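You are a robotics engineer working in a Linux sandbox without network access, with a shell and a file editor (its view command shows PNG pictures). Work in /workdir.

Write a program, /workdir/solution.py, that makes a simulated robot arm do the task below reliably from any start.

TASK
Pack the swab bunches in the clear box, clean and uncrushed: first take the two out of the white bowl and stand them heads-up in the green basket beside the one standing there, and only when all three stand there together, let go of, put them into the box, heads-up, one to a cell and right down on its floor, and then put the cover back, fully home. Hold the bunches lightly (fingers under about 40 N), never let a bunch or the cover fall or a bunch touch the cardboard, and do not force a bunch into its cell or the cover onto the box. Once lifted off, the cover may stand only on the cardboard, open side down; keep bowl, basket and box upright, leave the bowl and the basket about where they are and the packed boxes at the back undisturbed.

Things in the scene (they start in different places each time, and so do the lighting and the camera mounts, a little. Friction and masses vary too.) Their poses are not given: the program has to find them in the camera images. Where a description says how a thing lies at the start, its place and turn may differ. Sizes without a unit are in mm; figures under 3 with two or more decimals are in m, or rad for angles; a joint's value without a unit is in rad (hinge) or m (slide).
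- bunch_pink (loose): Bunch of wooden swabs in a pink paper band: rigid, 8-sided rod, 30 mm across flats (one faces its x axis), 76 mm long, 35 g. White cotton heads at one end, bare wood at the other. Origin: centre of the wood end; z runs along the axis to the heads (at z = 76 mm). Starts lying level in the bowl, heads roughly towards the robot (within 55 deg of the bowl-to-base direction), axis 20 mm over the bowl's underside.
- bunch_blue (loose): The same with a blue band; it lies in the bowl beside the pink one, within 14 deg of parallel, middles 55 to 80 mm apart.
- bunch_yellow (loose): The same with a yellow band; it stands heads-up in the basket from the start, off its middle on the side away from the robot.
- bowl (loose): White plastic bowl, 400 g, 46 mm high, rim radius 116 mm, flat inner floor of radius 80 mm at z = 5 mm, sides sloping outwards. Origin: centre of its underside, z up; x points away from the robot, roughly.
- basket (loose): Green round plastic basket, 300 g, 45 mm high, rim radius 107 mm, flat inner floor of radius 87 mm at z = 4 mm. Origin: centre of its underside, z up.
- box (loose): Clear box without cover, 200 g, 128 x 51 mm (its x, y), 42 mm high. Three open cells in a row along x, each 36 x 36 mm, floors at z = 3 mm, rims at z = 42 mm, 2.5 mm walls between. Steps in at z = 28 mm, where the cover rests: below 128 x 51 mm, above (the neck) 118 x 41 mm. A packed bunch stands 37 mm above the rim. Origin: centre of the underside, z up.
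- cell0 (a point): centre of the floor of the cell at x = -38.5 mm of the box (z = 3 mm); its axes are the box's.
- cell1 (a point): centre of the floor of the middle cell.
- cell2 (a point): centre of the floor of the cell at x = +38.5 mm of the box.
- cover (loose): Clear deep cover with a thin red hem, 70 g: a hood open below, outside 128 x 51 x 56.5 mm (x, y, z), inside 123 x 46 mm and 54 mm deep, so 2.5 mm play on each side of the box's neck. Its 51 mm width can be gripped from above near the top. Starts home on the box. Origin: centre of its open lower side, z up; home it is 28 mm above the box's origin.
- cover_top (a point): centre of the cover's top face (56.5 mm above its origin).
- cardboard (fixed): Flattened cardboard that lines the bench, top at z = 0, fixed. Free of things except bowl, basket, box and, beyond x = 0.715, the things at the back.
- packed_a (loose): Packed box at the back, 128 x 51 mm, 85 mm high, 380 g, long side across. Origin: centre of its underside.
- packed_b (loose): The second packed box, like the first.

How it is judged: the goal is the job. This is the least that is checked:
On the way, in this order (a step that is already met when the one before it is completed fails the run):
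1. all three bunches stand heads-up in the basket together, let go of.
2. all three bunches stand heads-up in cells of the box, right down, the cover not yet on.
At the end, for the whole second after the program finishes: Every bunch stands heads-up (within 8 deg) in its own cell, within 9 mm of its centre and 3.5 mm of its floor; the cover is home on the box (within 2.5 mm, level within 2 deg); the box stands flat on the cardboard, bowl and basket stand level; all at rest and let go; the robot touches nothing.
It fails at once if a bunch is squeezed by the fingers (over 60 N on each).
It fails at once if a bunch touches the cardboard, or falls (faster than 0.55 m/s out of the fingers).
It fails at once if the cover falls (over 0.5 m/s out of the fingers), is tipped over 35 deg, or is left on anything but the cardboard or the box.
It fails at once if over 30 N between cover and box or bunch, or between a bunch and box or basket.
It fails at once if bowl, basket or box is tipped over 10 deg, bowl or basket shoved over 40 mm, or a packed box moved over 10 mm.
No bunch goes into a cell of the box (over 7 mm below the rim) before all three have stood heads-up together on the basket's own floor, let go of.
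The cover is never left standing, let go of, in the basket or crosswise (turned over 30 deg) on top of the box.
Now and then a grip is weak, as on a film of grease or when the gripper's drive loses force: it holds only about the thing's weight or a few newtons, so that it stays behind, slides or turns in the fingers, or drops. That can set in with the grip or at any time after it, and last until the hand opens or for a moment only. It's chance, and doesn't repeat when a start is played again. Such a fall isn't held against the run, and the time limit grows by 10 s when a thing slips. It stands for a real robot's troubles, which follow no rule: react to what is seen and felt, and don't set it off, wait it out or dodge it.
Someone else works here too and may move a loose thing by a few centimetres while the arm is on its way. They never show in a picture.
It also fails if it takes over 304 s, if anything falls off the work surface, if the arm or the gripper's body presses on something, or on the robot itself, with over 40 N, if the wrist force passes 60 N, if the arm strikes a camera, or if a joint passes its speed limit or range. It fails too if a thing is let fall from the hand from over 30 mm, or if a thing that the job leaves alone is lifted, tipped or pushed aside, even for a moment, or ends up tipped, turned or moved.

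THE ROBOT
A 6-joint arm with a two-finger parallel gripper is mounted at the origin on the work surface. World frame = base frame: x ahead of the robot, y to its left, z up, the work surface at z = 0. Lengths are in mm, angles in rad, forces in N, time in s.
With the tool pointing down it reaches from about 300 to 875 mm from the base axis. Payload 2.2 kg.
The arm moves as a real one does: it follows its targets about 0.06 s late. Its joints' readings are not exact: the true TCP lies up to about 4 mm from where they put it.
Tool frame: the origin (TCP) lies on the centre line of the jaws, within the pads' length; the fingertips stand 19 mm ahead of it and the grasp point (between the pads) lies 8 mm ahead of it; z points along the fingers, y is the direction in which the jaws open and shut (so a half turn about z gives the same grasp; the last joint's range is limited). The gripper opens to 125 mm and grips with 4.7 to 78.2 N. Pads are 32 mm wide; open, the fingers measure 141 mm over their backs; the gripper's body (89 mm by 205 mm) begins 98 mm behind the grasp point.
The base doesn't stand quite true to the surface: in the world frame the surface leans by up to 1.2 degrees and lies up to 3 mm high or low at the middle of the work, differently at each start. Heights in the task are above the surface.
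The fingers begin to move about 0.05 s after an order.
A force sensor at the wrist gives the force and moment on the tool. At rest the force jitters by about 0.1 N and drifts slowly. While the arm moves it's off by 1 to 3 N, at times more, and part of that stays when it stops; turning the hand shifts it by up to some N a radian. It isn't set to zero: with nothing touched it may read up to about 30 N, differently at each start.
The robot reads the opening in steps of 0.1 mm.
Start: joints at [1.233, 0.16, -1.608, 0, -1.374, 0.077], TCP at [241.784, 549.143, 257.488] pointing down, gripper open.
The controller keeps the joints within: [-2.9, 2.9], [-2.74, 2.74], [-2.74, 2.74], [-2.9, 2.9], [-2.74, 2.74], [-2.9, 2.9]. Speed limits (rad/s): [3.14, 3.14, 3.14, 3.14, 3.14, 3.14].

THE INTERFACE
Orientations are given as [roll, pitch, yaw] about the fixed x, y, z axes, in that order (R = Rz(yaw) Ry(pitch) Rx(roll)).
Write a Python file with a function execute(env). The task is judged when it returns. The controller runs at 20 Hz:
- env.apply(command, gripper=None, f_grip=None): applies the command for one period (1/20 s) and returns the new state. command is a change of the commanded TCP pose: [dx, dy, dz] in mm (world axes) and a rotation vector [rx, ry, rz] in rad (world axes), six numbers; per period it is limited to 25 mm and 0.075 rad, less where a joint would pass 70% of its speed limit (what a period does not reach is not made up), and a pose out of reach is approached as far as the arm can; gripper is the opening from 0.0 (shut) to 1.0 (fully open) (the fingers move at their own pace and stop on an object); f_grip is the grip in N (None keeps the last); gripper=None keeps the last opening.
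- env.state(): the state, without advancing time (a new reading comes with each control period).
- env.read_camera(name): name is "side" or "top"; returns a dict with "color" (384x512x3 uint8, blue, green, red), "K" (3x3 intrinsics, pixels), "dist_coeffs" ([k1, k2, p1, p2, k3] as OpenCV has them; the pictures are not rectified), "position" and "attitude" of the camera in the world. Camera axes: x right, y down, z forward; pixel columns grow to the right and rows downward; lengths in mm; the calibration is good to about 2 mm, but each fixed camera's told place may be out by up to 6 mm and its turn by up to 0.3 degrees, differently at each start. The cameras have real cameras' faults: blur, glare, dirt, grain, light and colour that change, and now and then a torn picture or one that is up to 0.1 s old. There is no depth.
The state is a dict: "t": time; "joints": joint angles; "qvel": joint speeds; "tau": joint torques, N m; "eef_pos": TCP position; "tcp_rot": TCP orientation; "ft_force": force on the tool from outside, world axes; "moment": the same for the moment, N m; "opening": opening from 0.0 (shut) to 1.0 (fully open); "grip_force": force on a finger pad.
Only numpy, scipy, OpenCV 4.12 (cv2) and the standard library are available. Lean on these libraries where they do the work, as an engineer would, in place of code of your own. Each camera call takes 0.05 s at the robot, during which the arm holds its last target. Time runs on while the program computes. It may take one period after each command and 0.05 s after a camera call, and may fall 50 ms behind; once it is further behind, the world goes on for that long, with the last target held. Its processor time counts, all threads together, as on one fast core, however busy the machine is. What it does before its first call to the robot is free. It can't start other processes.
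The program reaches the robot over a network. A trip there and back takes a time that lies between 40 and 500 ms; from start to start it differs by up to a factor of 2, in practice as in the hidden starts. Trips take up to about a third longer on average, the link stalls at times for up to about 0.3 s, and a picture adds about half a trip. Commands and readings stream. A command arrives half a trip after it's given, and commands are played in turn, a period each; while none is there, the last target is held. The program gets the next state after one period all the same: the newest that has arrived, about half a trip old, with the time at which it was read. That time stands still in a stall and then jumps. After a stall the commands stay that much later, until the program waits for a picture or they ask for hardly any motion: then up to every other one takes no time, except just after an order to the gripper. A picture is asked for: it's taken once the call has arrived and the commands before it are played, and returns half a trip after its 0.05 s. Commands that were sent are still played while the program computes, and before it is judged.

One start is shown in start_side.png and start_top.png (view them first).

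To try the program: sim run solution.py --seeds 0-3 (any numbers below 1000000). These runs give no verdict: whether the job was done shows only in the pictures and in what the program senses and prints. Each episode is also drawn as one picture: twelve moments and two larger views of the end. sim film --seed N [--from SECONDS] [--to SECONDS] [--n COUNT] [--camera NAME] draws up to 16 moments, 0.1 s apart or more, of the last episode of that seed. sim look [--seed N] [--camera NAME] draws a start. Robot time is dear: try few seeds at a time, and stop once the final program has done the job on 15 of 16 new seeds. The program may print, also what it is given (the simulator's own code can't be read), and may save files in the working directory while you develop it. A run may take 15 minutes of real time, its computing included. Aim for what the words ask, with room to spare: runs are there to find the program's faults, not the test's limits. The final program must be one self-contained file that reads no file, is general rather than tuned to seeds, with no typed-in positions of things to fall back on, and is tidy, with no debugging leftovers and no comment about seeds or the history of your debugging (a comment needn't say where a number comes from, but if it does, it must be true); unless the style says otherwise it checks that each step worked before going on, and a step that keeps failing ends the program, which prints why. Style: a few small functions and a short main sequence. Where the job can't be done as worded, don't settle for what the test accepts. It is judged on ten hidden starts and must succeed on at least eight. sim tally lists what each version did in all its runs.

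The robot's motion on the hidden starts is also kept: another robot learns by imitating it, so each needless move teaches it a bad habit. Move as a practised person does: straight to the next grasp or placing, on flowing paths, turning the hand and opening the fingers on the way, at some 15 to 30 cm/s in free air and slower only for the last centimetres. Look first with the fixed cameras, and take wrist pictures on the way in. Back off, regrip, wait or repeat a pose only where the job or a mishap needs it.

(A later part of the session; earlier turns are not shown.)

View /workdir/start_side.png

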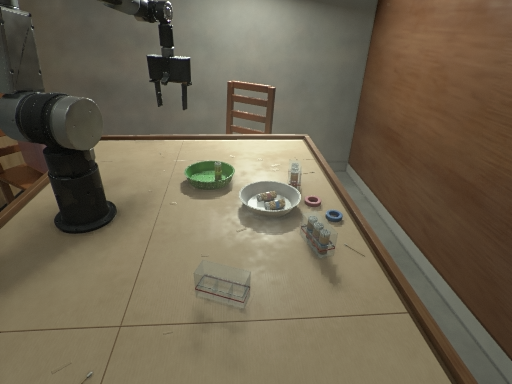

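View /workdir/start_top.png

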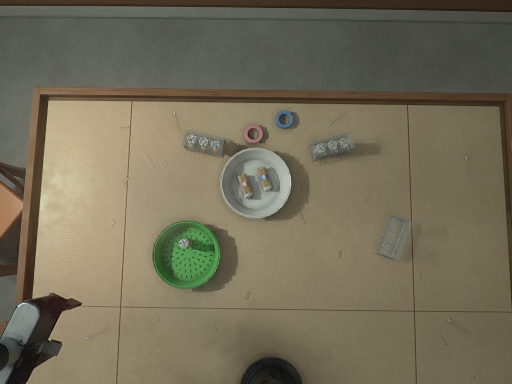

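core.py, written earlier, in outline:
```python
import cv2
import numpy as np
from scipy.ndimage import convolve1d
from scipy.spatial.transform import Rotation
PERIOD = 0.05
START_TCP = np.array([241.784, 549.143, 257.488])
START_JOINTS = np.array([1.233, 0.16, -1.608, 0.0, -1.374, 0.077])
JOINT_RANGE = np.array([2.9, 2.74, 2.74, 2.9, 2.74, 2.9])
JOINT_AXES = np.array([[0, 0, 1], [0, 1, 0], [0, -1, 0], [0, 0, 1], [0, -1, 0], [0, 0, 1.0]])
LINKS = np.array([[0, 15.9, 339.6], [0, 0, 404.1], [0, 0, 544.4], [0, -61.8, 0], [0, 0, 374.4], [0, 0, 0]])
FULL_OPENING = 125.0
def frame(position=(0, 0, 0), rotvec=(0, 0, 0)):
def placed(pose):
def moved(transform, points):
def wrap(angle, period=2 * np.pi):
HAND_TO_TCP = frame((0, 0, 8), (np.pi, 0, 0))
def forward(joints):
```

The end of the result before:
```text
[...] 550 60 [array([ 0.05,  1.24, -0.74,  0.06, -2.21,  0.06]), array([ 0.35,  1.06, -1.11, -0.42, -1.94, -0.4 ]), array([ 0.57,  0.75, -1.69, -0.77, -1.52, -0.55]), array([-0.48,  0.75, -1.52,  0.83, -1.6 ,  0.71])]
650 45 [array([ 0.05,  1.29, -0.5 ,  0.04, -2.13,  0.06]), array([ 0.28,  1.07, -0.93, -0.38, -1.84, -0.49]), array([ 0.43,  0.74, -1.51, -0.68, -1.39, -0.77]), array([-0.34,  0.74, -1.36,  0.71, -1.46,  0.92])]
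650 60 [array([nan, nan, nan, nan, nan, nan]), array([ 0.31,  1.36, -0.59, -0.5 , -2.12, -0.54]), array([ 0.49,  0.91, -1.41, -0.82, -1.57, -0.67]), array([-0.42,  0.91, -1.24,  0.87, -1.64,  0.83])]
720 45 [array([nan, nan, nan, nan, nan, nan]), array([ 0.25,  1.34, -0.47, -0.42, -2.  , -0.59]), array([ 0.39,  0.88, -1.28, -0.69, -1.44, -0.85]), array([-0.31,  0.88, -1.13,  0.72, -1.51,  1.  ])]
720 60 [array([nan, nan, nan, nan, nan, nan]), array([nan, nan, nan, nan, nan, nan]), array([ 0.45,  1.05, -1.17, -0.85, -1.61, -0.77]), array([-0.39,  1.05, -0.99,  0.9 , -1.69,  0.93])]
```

```bash
cd /workdir; cat > vis.py <<'E'
from core import *

# ---------------------------------------------------------------- shapes
# A shape is (faces, paint): outward-wound quads and how much each adds to each colour layer.

def prism(outline, low, high, top=None):
    """Side quads of an upright prism (or frustum, with another top outline)."""
    a = np.c_[outline, np.full(len(outline), low)]
    b = np.c_[outline if top is None else top, np.full(len(outline), high)]
    return np.stack([a, np.roll(a, -1, 0), np.roll(b, -1, 0), b], 1)


def lid(outline, z):
    """Quads that fill an even-sided outline, facing up."""
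    p = np.c_[outline, np.full(len(outline), z)]
    return np.array([p[[i, i + 1, -i - 2, -i - 1]] for i in range(len(p) // 2 - 1)])


def rectangle(length, width, x=0.0, y=0.0):
    return np.array([[1, 1], [-1, 1], [-1, -1], [1, -1]]) * [length / 2, width / 2] + [x, y]


def circle(radius, sides=16):
    angles = (np.arange(sides) + 0.5) * 2 * np.pi / sides
    return radius * np.c_[np.cos(angles), np.sin(angles)]


def block(outline, low, high):
    return np.concatenate([prism(outline, low, high), lid(outline, high), lid(outline[::-1], low)])


def walls(length, width, thick, low, high):
    return np.concatenate([block(rectangle(length, thick, y=s * (width - thick) / 2), low, high) for s in (-1, 1)]
                          + [block(rectangle(thick, width - 2 * thick, x=s * (length - thick) / 2), low, high) for s in (-1, 1)])


class Shape:
    def __init__(self, height, *layers):
        layers = [(np.concatenate(parts), opacity, colour) for opacity, colour, *parts in layers]
        self.height = height
        self.faces = np.concatenate([faces for faces, _, _ in layers])
        self.paint = np.concatenate([np.tile(np.eye(len(layers))[i] * opacity, (len(faces), 1))
                                     for i, (faces, opacity, _) in enumerate(layers)]).astype(np.float32)
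        self.colours = np.array([colour for _, _, colour in layers], np.float32)
        self.points = np.unique(self.faces.reshape(-1, 3), axis=0)


class Calibration:
    SIGMA = np.r_[np.tile([3.5] * 3 + [0.003] * 3, 2), 0.01, 0.01, 6, [0.002] * 6]

    def __init__(self):
        self.errors, self.cov = np.zeros(len(self.SIGMA)), np.diag(self.SIGMA**2)

    def base(self):
        return frame((0, 0, self.errors[14]), (*self.errors[12:14], 0))

    def camera(self, name, told):
        error = self.errors[:6] if name == "top" else self.errors[6:12]
        return self.base() @ told @ frame(error[:3], error[3:])

    def hand(self, joints):
        return self.base() @ forward(joints + self.errors[15:])[0][0] @ np.linalg.inv(HAND_TO_TCP)

    def observe(self, mismatch, cov):
        now, slopes = np.atleast_1d(mismatch()), []
        for i, step in enumerate(self.SIGMA * 0.1):
            self.errors[i] += step
            slopes.append((mismatch() - now) / step)
            self.errors[i] -= step
        slopes = np.array(slopes).T
        spread = slopes @ self.cov @ slopes.T + cov
        if now @ np.linalg.solve(spread, now) > 16:
            return False
        gain = self.cov @ slopes.T @ np.linalg.inv(spread)
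        self.errors -= gain @ now
        self.cov -= gain @ slopes @ self.cov
        return True


class View:
    def __init__(self, name, shot, calibration):
        self.name, self.calibration = name, calibration
        self.image = shot["color"].astype(np.float32)
        self.K, self.distortion = np.array(shot["K"]), np.array(shot["dist_coeffs"])
        self.told = frame(shot["position"], Rotation.from_euler("xyz", shot["attitude"]).as_rotvec())
        self.clear = np.ones(self.image.shape[:2], np.float32)

    def pose(self):
        return self.calibration.camera(self.name, self.told)

    def project(self, points):
        local = moved(np.linalg.inv(self.pose()), points)
        pixels = cv2.projectPoints(local.reshape(-1, 3), np.zeros(3), np.zeros(3), self.K, self.distortion)[0]
        return pixels.reshape(*local.shape[:-1], 2)

    def on_level(self, pixel, z):
        ray = np.r_[cv2.undistortPoints(pixel.reshape(1, 1, 2), self.K, self.distortion).ravel(), 1]
        camera = self.pose()
        ray = camera[:3, :3] @ ray
        return (camera[:3, 3] + ray * (z - camera[2, 3]) / ray[2])[:2]

    def level_grid(self, corner, z, size, step):
        """The pixels that show a grid (x along columns, y along rows) at height z."""
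        to_camera = np.linalg.inv(self.pose())[:3] @ [[step, 0, corner[0]], [0, step, corner[1]], [0, 0, z], [0, 0, 1]]
        return cv2.initUndistortRectifyMap(self.K, self.distortion, np.linalg.inv(to_camera), np.eye(3),
                                           tuple(int(n) for n in size), cv2.CV_32FC2)[0]

    def draw(self, shape, transform, pixels, blur=0.65):
        """How much each of the shape's layers covers each of the pixels."""
        quads = self.project(moved(transform, shape.faces))
        sides = np.roll(quads, -1, 1) - quads
        facing = sides[:, 0, 0] * sides[:, 1, 1] - sides[:, 0, 1] * sides[:, 1, 0] < -0.05
        quads, sides = quads[facing], sides[facing]
        inward = sides[..., ::-1] * [1, -1] / np.linalg.norm(sides, axis=2, keepdims=True) * 0.85 / blur
        inward, offset = inward.transpose(1, 0, 2), (inward * quads).sum(2).T
        inside = np.tanh(inward.astype(np.float32) @ pixels.reshape(-1, 2).T - offset.astype(np.float32)[..., None])
        cover = np.maximum(inside[0] + inside[2], 0) * np.maximum(inside[1] + inside[3], 0) / 4
        return np.minimum(cover.T @ shape.paint[facing], 1).reshape(*pixels.shape[:2], -1)

    def mask(self, solids):
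        clear = np.ones(self.image.shape[:2], np.uint8)
        for points in solids:
            cv2.fillConvexPoly(clear, cv2.convexHull(self.project(points).round().astype(np.int32)), 0)
        return cv2.erode(clear, np.ones((3, 3))).astype(np.float32)


def detail(planes, clear, scale=2.5):
    """What is left of the planes without their local mean, where they are not hidden."""
    clear = clear[..., None]
    mean = cv2.GaussianBlur(planes * clear, (0, 0), scale).reshape(planes.shape)
    return (planes - mean / (cv2.GaussianBlur(clear, (0, 0), scale)[..., None] + 1e-4)) * clear


def whitener(colours):
    colours = colours.reshape(-1, 3)
    return np.linalg.cholesky(np.linalg.inv(colours.T @ colours / len(colours) + 0.5 * np.eye(3))).astype(np.float32)


def search(views, shape, pose, reach, yaws, hidden=(), ground=0, step=3.0):
    """Match scores [yaw, y, x] and the grid."""
    half = np.ceil(np.broadcast_to(reach, 2) / step).astype(int)
    level = pose[2] + shape.height
    scores = 0
    for view in views:
        poses = [np.r_[pose[:3], yaw, pose[4]] for yaw in yaws]
        eye = view.pose()[:3, 3]
        points = np.concatenate([moved(placed(p), shape.points) for p in poses])
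        shadow = (eye + (points - eye) * ((level - eye[2]) / (points[:, 2:] - eye[2])))[:, :2]
        corner = shadow.min(0) - 12
        size = np.ceil((shadow.max(0) + 12 - corner) / step).astype(int)
        pixels = view.level_grid(corner - half * step, level, size + 2 * half, step)
        clear = cv2.remap(view.mask(hidden), pixels, None, cv2.INTER_LINEAR)
        image = detail(cv2.GaussianBlur(cv2.remap(view.image, pixels, None, cv2.INTER_LINEAR), (0, 0), 0.7), clear, 4)
        white = whitener(image)
        image = image @ white
        image /= np.sqrt(1 + cv2.GaussianBlur((image**2).sum(2), (0, 0), 3) / 3)[..., None]
        window = np.ascontiguousarray(pixels[half[1]:half[1] + size[1], half[0]:half[0] + size[0]])
        maps = []
        for p in poses:
            template = view.draw(shape, placed(p), window, 1.0) @ (shape.colours - ground) @ white
            template = detail(template.astype(np.float32), np.ones(window.shape[:2], np.float32), 4)
            maps.append(cv2.matchTemplate(image, template, cv2.TM_CCORR) / np.linalg.norm(template))
        scores = scores + np.array(maps)
    k, j, i = np.unravel_index(np.argmax(scores), scores.shape)
    return np.r_[pose[:2] + (np.array([i, j]) - half) * step, pose[2], yaws[k], pose[4]], scores[k, j, i]


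def fit(view, shape, pose, sigma, hidden=(), base=np.eye(4), rounds=5, dbg=None):
    free = np.flatnonzero(sigma)
    outline = view.project(moved(base @ placed(pose), shape.points))
    low, high = np.floor(outline.min(0)) - 6, np.ceil(outline.max(0)) + 7
    pixels = np.dstack(np.meshgrid(*map(np.arange, low, high))).astype(np.float32)
    clear = cv2.remap(view.mask(hidden), pixels, None, cv2.INTER_NEAREST)
    seen = clear.ravel() > 0
    image = detail(cv2.remap(view.image, pixels, None, cv2.INTER_NEAREST), clear).reshape(-1, 3)[seen]
    def layers(p):
        return detail(view.draw(shape, base @ placed(p), pixels), clear).reshape(len(seen), -1)[seen]
    start, pose = np.array(pose, float), np.array(pose, float)
    prior = np.diag(np.array(sigma, float)[free] ** -2)
    steps = np.diag([0.3, 0.3, 0.3, 0.005, 0.005])[free]
    weight = np.ones((len(image), 1))
    for _ in range(rounds):
        drawn = layers(pose)
        solver = np.linalg.solve((drawn * weight).T @ (drawn * weight) + 1e-3 * np.eye(drawn.shape[1]), (drawn * weight).T)
        colours = solver @ (image * weight)
        rest = image - drawn @ colours
        white = whitener(rest * weight)
        slopes = np.array([(layers(pose + s) - drawn) @ colours @ white * weight / s.sum() for s in steps])
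        slopes = (slopes - (drawn * weight) @ (solver @ slopes)).reshape(len(free), -1)
        info = slopes @ slopes.T / 4
        pose[free] += np.linalg.solve(info + prior, slopes @ (rest @ white * weight).ravel() / 4 + prior @ (start - pose)[free])
        weight = (1 + ((rest @ white)**2).sum(1, keepdims=True) / 20) ** -0.5
    strength = np.linalg.norm(drawn @ colours @ white * weight)
    if dbg is not None:
        def im(a):
            o=np.zeros((len(seen),3)); o[seen]=a; return np.clip(128+3*o.reshape(*pixels.shape[:2],3),0,255).astype(np.uint8)
        dbg.update(img=np.hstack([cv2.remap(view.image,pixels,None,cv2.INTER_NEAREST).astype(np.uint8),im(image),im(drawn@colours),im(rest)]),colours=colours,rest=rest,drawn=drawn,image=image)
    return pose, np.linalg.inv(info + prior), strength

OCTAGON = circle(16.24, 8)
def bunch(band):
    return Shape(38,(1,(55,90,120),prism(OCTAGON,0,30),prism(OCTAGON,46,65),lid(OCTAGON[::-1],0)),(1,band,prism(OCTAGON,30,46)),(1,(150,150,150),prism(OCTAGON,65,76),lid(OCTAGON,76)))
def centred(s,dz):
    s.faces=s.faces-[0,0,dz]; s.points=s.points-[0,0,dz]; s.height-=dz; return s
BUNCH={k:centred(bunch(c),38) for k,c in dict(pink=(100,85,145),blue=(135,90,60),yellow=(40,120,135)).items()}
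BASKET=Shape(45,(1,(-15,15,-65),lid(circle(108),45),prism(circle(90),0,45,circle(108))))
BOWL=Shape(46,(1,(50,35,20),lid(circle(117),46),prism(circle(85),0,46,circle(117))))
def cover_layers(z):
    return [(1,(-30,-50,-10),walls(128.6,51.6,1,z,z+3)),(.2,(30,10,-15),walls(128,51,2.5,z,z+54)),(1,(6,2,-3),lid(rectangle(128,51),z+56.5))]
def box_layers():
    return [(.2,(30,10,-15),walls(128,51,7.5,0,28),walls(118,41,2.5,28,42)),(.2,(30,10,-15),*[block(rectangle(2.5,36,x),3,42) for x in(-19.25,19.25)])]
CLOSED=Shape(30,*cover_layers(28),*box_layers())
E
cat > t1.py <<'E'
from vis import *
import pickle,time
np.set_printoptions(suppress=True,linewidth=200,precision=2)
def sheet(ims,name,cols=2,f=3):
    h=max(i.shape[0] for i in ims);w=max(i.shape[1] for i in ims)+4
    ims=[cv2.copyMakeBorder(i,0,h-i.shape[0],0,w-i.shape[1],0) for i in ims]
    while len(ims)%cols: ims.append(ims[0]*0)
    cv2.imwrite(name,cv2.resize(np.vstack([np.hstack(ims[i:i+cols]) for i in range(0,len(ims),cols)]),None,fx=f,fy=f,interpolation=cv2.INTER_NEAREST))
if __name__=='__main__':
  A=[];B=[]
  for s in range(16):
    d=pickle.load(open(f'data/s{s}.pkl','rb')); cal=Calibration()
    top,side=V=[View(n,d[n][0],cal) for n in('top','side')]
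    t=time.time()
    c=np.array([550,0,0,0,0.])
    ba,s1=search([top],BASKET,c,(250,550),[0],step=5); bo,s2=search([top],BOWL,c,(250,550),[0],step=5)
    t1=time.time()
    hid=[moved(placed(ba),BASKET.points),moved(placed(bo),BOWL.points)]
    bx,s3=search(V,CLOSED,np.array([520,-250,0,0,0.]),(190,300),np.radians(np.arange(-50,51,10)),hid)
    t2=time.time()
    print(s,ba[:2],round(s1),bo[:2],round(s2),bx,round(s3),'%.2f %.2f'%(t1-t,t2-t1))
    for v in V:
        g={};t=time.time();p,cv,st=fit(v,CLOSED,bx,[10,10,0,.2,0],hid,dbg=g);print('   ',v.name,p[:2],np.degrees(p[3]).round(1),np.sqrt(np.diag(cv))*[1,1,57],round(st),g['colours'].round().ravel(),'%.2f'%(time.time()-t));A.append(g['img'])
    for k in('pink','blue'):
        t=time.time();b,sc=search([top],BUNCH[k],np.r_[bo[:2],20,0,np.pi/2],70,np.radians(np.arange(0,360,15)),ground=125)
        print('   ',k,b[:2]-bo[:2],round(sc),'%.2f'%(time.time()-t),end=' ')
        for v in V:
            g={};p,cv,st=fit(v,BUNCH[k],b,[10,10,0,.2,0],dbg=g);print(p[:2],np.degrees(p[3]).round(1),np.sqrt(np.diag(cv))*[1,1,57],round(st),end=' ');B.append(g['img'])
        print()
  sheet(A[:16],'m_a.png',2,3);sheet(B[:48],'m_b.png',4,3)
E
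OMP_NUM_THREADS=1 python3 t1.py
```

View /workdir/m_a.png

View /workdir/m_b.png

```text
0 [630. -20.] 46 [555. 355.] 39 [ 475. -232.    0.    0.    0.] 87 0.06 0.71
    top [ 477.22 -231.83] -0.7 [0.14 0.09 0.12] 89 [-26. -37.  -7.  25.   0. -38.   9.   7.   2.  24.   7. -12.  10.   3.  -6.] 0.14
    side [ 472.86 -232.99] -0.6 [0.14 0.08 0.12] 98 [-123. -137. -110.  -13.  -21.  -36.    5.    3.    1.   10.   -5.  -24.    4.   -8.  -24.] 0.19
    pink [18. 30.] 23 0.13 [573.04 385.03] 2.4 [0.23 0.21 0.63] 48 [566.72 390.77] -1.4 [0.78 1.49 3.37] 32 
    blue [  6. -36.] 17 0.13 [560.45 317.55] 183.0 [0.24 0.35 0.94] 37 [557.17 335.1 ] 173.7 [0.86 1.74 3.61] 27 
1 [485. 390.] 51 [590.  -5.] 42 [ 520.   -199.      0.      0.17    0.  ] 57 0.05 0.57
    top [ 517.06 -194.01] 16.1 [0.17 0.17 0.22] 62 [-34. -48. -55.  23.  19.   4.   5.   0.  -4.  11. -13. -29.  40.  28.  13.] 0.16
    side [ 522.04 -202.52] 15.9 [0.12 0.09 0.13] 95 [-78. -86. -52.  10.  -7. -25.  22.  18.  11.  22.   6. -14. -25. -41. -58.] 0.21
    pink [ 0. 39.] 23 0.08 [589.97  32.84] 184.7 [0.16 0.14 0.38] 76 [584.47  21.07] 170.3 [0.79 1.37 2.95] 17 
    blue [ 15. -27.] 23 0.09 [606.53 -32.18] 181.4 [0.14 0.18 0.49] 70 [598.48 -44.93] 172.6 [1.13 1.78 4.91] 15 
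2 [680.  10.] 49 [545. 285.] 40 [ 496.   -232.      0.     -0.35    0.  ] 86 0.03 0.44
    top [ 498.54 -230.92] -20.3 [0.17 0.15 0.19] 61 [-30. -39. -14.  30.   5. -29.  10.   9.   4.  25.   9.  -9. -16. -31. -50.] 0.16
    side [ 496.2  -232.32] -20.0 [0.1  0.09 0.11] 106 [-116. -125.  -94.  -49.  -65.  -78.    3.    1.   -1.    4.  -17.  -42.  -58.  -79.  -98.] 0.19
    pink [15. 30.] 21 0.13 [559.32 315.48] 174.1 [0.27 0.23 0.64] 44 [557.24 321.02] 175.1 [0.67 1.3  2.87] 35 
    blue [  9. -42.] 21 0.13 [553.87 243.94] 0.1 [0.18 0.29 0.77] 47 [551.84 254.85] -0.3 [0.63 1.28 2.69] 33 
3 [570. 330.] 45 [530.  55.] 39 [ 490.   -199.      0.      0.52    0.  ] 76 0.05 0.58
    top [ 490.46 -196.5 ] 29.9 [0.11 0.11 0.12] 94 [-24. -36. -15.  22.  -5. -40.  12.  10.   6.  17.   2. -12.  -3. -23. -44.] 0.19
    side [ 492.28 -203.09] 30.8 [0.12 0.12 0.14] 82 [-73. -83. -66.  10.   2.  -8.  18.  18.  15.  -8. -18. -29. -31. -38. -48.] 0.23
    pink [ 0. 33.] 22 0.13 [528.39  86.18] 192.6 [0.18 0.17 0.46] 62 [531.06  75.25] 190.3 [0.63 0.97 2.74] 29 
    blue [ 18. -30.] 22 0.09 [548.69  24.93] 189.3 [0.14 0.2  0.56] 61 [548.71  14.17] 194.4 [0.46 0.85 1.99] 35 
4 [650.  -5.] 50 [555. 240.] 42 [ 484.   -136.      0.      0.35    0.  ] 71 0.04 0.47
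    top [ 485.77 -138.51] 21.1 [0.12 0.11 0.12] 101 [-19. -31. -16.  17. -12. -48.  16.  14.  10.  20.   9.  -5.   5.  -4. -17.] 0.16
    side [ 486.51 -132.88] 20.3 [0.18 0.16 0.21] 65 [-78. -87. -69. -35. -47. -59.   4.   2.  -3.  14.   7. -11. -44. -57. -73.] 0.20
    pink [24. 27.] 21 0.13 [578.93 265.85] 155.7 [0.22 0.22 0.67] 48 [578.67 268.36] 156.3 [1.01 1.73 4.33] 19 
    blue [  0. -39.] 22 0.15 [554.77 199.23] 163.2 [0.19 0.25 0.67] 51 [554.43 207.01] 166.4 [0.57 1.22 2.43] 30 
5 [610. 275.] 49 [650. -45.] 46 [ 451.   -280.      0.      0.17    0.  ] 87 0.05 0.51
    top [ 450.73 -278.17] 12.2 [0.1  0.07 0.09] 105 [-43. -53. -17.  26.  -1. -35.  14.   9.   5.  21.   1. -18.  12.  -7. -30.] 0.15
    side [ 451.34 -284.35] 12.7 [0.09 0.07 0.11] 116 [-128. -141. -109.  -14.  -35.  -49.   14.   10.    4.   11.  -14.  -38.  -56.  -84. -113.] 0.17
    pink [24. 24.] 21 0.11 [673.76 -19.84] 161.8 [0.17 0.15 0.43] 66 [673.92 -20.32] 166.9 [0.49 0.66 2.02] 42 
    blue [  6. -36.] 21 0.10 [654.67 -82.29] 160.9 [0.16 0.21 0.58] 57 [654.71 -83.31] 164.8 [0.35 0.64 1.34] 42 
6 [565.  95.] 50 [490. 355.] 40 [ 598.  -196.     0.     0.7    0. ] 55 0.04 0.44
    top [ 595.59 -203.09] 37.1 [0.19 0.2  0.23] 57 [-18. -27. -12.  66.  40.   2.  16.  13.   9.  37.  25.   7.  -0.  -9. -10.] 0.13
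    side [ 598.74 -191.67] 36.6 [0.12 0.12 0.14] 84 [-52. -56. -40.   6.  -3. -17.  15.  11.   8.  30.  19.   3.  -3.  -7. -11.] 0.21
    pink [ 6. 36.] 21 0.14 [494.32 390.89] 176.8 [0.28 0.28 0.79] 38 [502.1  407.41] 176.5 [0.63 1.47 2.48] 30 
    blue [ 18. -27.] 22 0.14 [508.64 326.43] 178.1 [0.18 0.29 0.73] 49 [513.86 341.55] 181.2 [0.81 1.54 3.54] 29 
7 [465. 370.] 49 [465.  95.] 42 [ 451.   -163.      0.     -0.35    0.  ] 76 0.05 0.63
    top [ 453.15 -164.57] -16.9 [0.12 0.09 0.11] 97 [-25. -36. -14.  20.  -7. -43.  11.   9.   5.  19.   4. -12.  -5. -17. -31.] 0.18
    side [ 449.94 -162.24] -16.5 [0.15 0.13 0.18] 83 [-120. -132. -101.   15.    5.   -9.   35.   32.   25.   -4.  -19.  -34.  -67.  -84. -101.] 0.17
    pink [15. 33.] 21 0.13 [478.15 125.95] 171.2 [0.17 0.15 0.43] 66 [475.55 126.04] 176.4 [0.62 0.97 2.67] 34 
    blue [  6. -42.] 23 0.13 [472.15  53.31] 181.0 [0.17 0.23 0.6 ] 53 [469.21  59.06] 183.6 [0.46 0.91 2.02] 39 
8 [550. -20.] 48 [445. 270.] 37 [ 568.   -319.      0.     -0.52    0.  ] 95 0.04 0.44
    top [ 568.48 -316.85] -27.8 [0.11 0.1  0.12] 95 [-27. -36.  -9.  32.   9. -26.  12.  10.   7.  21.   5. -14.   6. -11. -34.] 0.22
    side [ 568.11 -318.56] -28.1 [0.09 0.07 0.09] 115 [-81. -90. -70. -18. -35. -51.  15.  12.   8.  14.  -3. -20. -38. -53. -73.] 0.29
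    pink [ 6. 36.] 22 0.14 [449.36 304.66] 187.1 [0.19 0.19 0.56] 54 [450.96 294.96] 179.0 [0.6  1.23 2.55] 31 
    blue [ 15. -30.] 22 0.13 [460.73 239.71] 187.8 [0.14 0.2  0.58] 61 [458.79 235.63] 192.3 [0.67 1.14 2.94] 36 
9 [455. 365.] 48 [505.  95.] 38 [ 556.   -244.      0.      0.35    0.  ] 61 0.05 0.55
    top [ 561.8  -244.09] 20.1 [0.22 0.16 0.2 ] 52 [-46. -61. -18.  36.   6. -44.  16.  12.   5.  24.   2. -24.   2.   0. -11.] 0.17
    side [ 551.92 -241.41] 19.2 [0.1  0.08 0.11] 106 [ -94. -103.  -81.  -38.  -54.  -69.    8.    6.    0.    1.  -19.  -42.  -39.  -55.  -75.] 0.24
    pink [-6. 36.] 22 0.13 [497.29 130.16] 199.8 [0.23 0.21 0.58] 47 [504.18 134.68] 199.0 [0.67 1.55 2.42] 20 
    blue [ 27. -24.] 22 0.13 [532.33  71.36] 203.7 [0.18 0.24 0.67] 53 [537.64  77.31] 201.1 [0.43 0.92 1.62] 34 
10 [650.   5.] 50 [480. 195.] 42 [ 589.   -187.      0.      0.35    0.  ] 53 0.05 0.55
    top [ 587.31 -190.99] 18.6 [0.13 0.1  0.13] 90 [-27. -37. -12.  34.  10. -28.  12.   9.   5.  31.  13.  -4.   6.  -2. -16.] 0.16
    side [ 585.84 -185.36] 17.9 [0.32 0.49 0.57] 30 [ 14.  14.  16. -43. -56. -48.   6.   7.   3.  -8. -11. -18. -12. -18. -30.] 0.22
    pink [27. 27.] 22 0.13 [506.51 221.06] 164.3 [0.2  0.2  0.61] 52 [503.56 240.6 ] 171.2 [0.78 1.45 3.43] 25 
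    blue [  6. -36.] 22 0.13 [487.15 160.3 ] 158.9 [0.16 0.22 0.59] 60 [483.08 178.56] 170.4 [0.44 0.98 1.96] 42 
11 [565. 115.] 50 [450. 365.] 35 [ 397.   -328.      0.     -0.52    0.  ] 65 0.05 0.55
    top [ 394.34 -329.89] -25.7 [0.09 0.07 0.09] 108 [-38. -48.  -4.  36.  10. -32.  10.   7.   4.  30.  11. -16. -11. -28. -48.] 0.21
    side [ 400.69 -326.19] -25.2 [0.08 0.07 0.09] 110 [-68. -78. -58. -22. -34. -48.   8.   4.  -2.  15.   0. -18. -21. -33. -51.] 0.26
    pink [15. 30.] 22 0.13 [464.32 394.12] 171.7 [0.21 0.22 0.64] 49 [470.78 391.03] 179.2 [1.06 1.86 4.43] 23 
    blue [  0. -36.] 22 0.14 [450.83 327.77] 171.8 [0.17 0.26 0.68] 54 [442.77 334.16] 161.1 [1.   2.68 4.65] 14 
12 [585. 310.] 50 [500.  20.] 44 [ 664.   -121.      0.     -0.17    0.  ] 66 0.05 0.54
    top [ 663.86 -124.68] -11.6 [0.14 0.11 0.13] 93 [-32. -46. -35.   3. -34. -73.  17.  15.   9.  11.  -1. -16. -56. -74. -96.] 0.15
    side [ 660.5  -116.91] -10.5 [0.15 0.08 0.13] 108 [ -96. -110.  -82.  -20.  -29.  -39.    7.    2.   -3.    4.  -12.  -28.  -17.  -32.  -44.] 0.14
    pink [21. 30.] 22 0.13 [519.88  50.01] 164.7 [0.16 0.13 0.36] 74 [514.09  49.56] 164.2 [0.42 0.66 1.83] 38 
    blue [  3. -36.] 23 0.13 [502.96 -16.74] 169.2 [0.14 0.19 0.52] 65 [495.78 -16.88] 171.3 [0.27 0.56 1.07] 47 
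13 [605. 285.] 46 [540. -80.] 44 [ 544.   -319.      0.      0.17    0.  ] 77 0.05 0.54
    top [ 545.82 -320.02] 8.0 [0.22 0.12 0.18] 54 [-31. -39.  -7.  23.   7. -23.  10.   7.   4.  22.   6. -11.  21.  22.  -1.] 0.16
    side [ 540.46 -318.77] 7.1 [0.12 0.07 0.1 ] 104 [-75. -84. -62.  12.   4. -10.  24.  22.  18.  17.   3. -10. -25. -36. -47.] 0.24
    pink [21. 30.] 20 0.13 [560.09 -48.39] 162.9 [0.24 0.21 0.56] 48 [556.15 -47.81] 165.2 [0.35 0.59 1.41] 39 
    blue [  3. -36.] 21 0.11 [ 543.47 -115.81] 169.6 [0.17 0.25 0.67] 53 [ 537.67 -115.68] 168.5 [0.29 0.58 1.14] 38 
14 [475. 360.] 50 [515.  85.] 43 [ 625. -214.    0.    0.    0.] 80 0.03 0.37
    top [ 625.04 -211.43] 2.7 [0.13 0.1  0.14] 82 [-37. -51. -25.  32.   3. -38.  13.  11.   7.  23.   6. -14. -26. -45. -68.] 0.09
    side [ 623.77 -215.95] 3.4 [0.13 0.09 0.12] 98 [-117. -127. -104.  -35.  -47.  -62.    5.    2.   -3.   -2.  -16.  -34.  -66.  -80.  -97.] 0.11
    pink [-3. 36.] 21 0.13 [511.8  120.45] 27.0 [0.19 0.19 0.66] 51 [513.05 105.81] 16.7 [0.67 1.12 2.97] 25 
    blue [ 24. -21.] 23 0.09 [539.8  62.2] 200.9 [0.16 0.21 0.6 ] 60 [538.94  49.67] 201.9 [0.41 0.79 1.73] 37 
15 [ 560. -125.] 51 [495. 220.] 41 [ 481. -325.    0.    0.    0.] 69 0.04 0.50
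    top [ 482.68 -322.68] 1.8 [0.33 0.24 0.34] 31 [  3.  -1. -14.   5.   3.  -9.   0.  -2.  -3.   9.  -1.  -7.  46.  41.  26.] 0.11
    side [ 481.47 -327.52] 1.2 [0.09 0.05 0.08] 128 [-107. -118.  -86.   47.   31.    7.   14.   11.    6.   22.    1.  -18.   17.    6.   -8.] 0.19
    pink [33. 24.] 21 0.13 [526.25 243.51] 153.1 [0.21 0.22 0.67] 48 [526.47 237.29] 157.0 [0.55 0.96 2.43] 37 
    blue [  0. -36.] 23 0.13 [494.91 182.78] 150.9 [0.17 0.21 0.61] 60 [496.05 177.77] 152.0 [0.54 1.   2.58] 31
```

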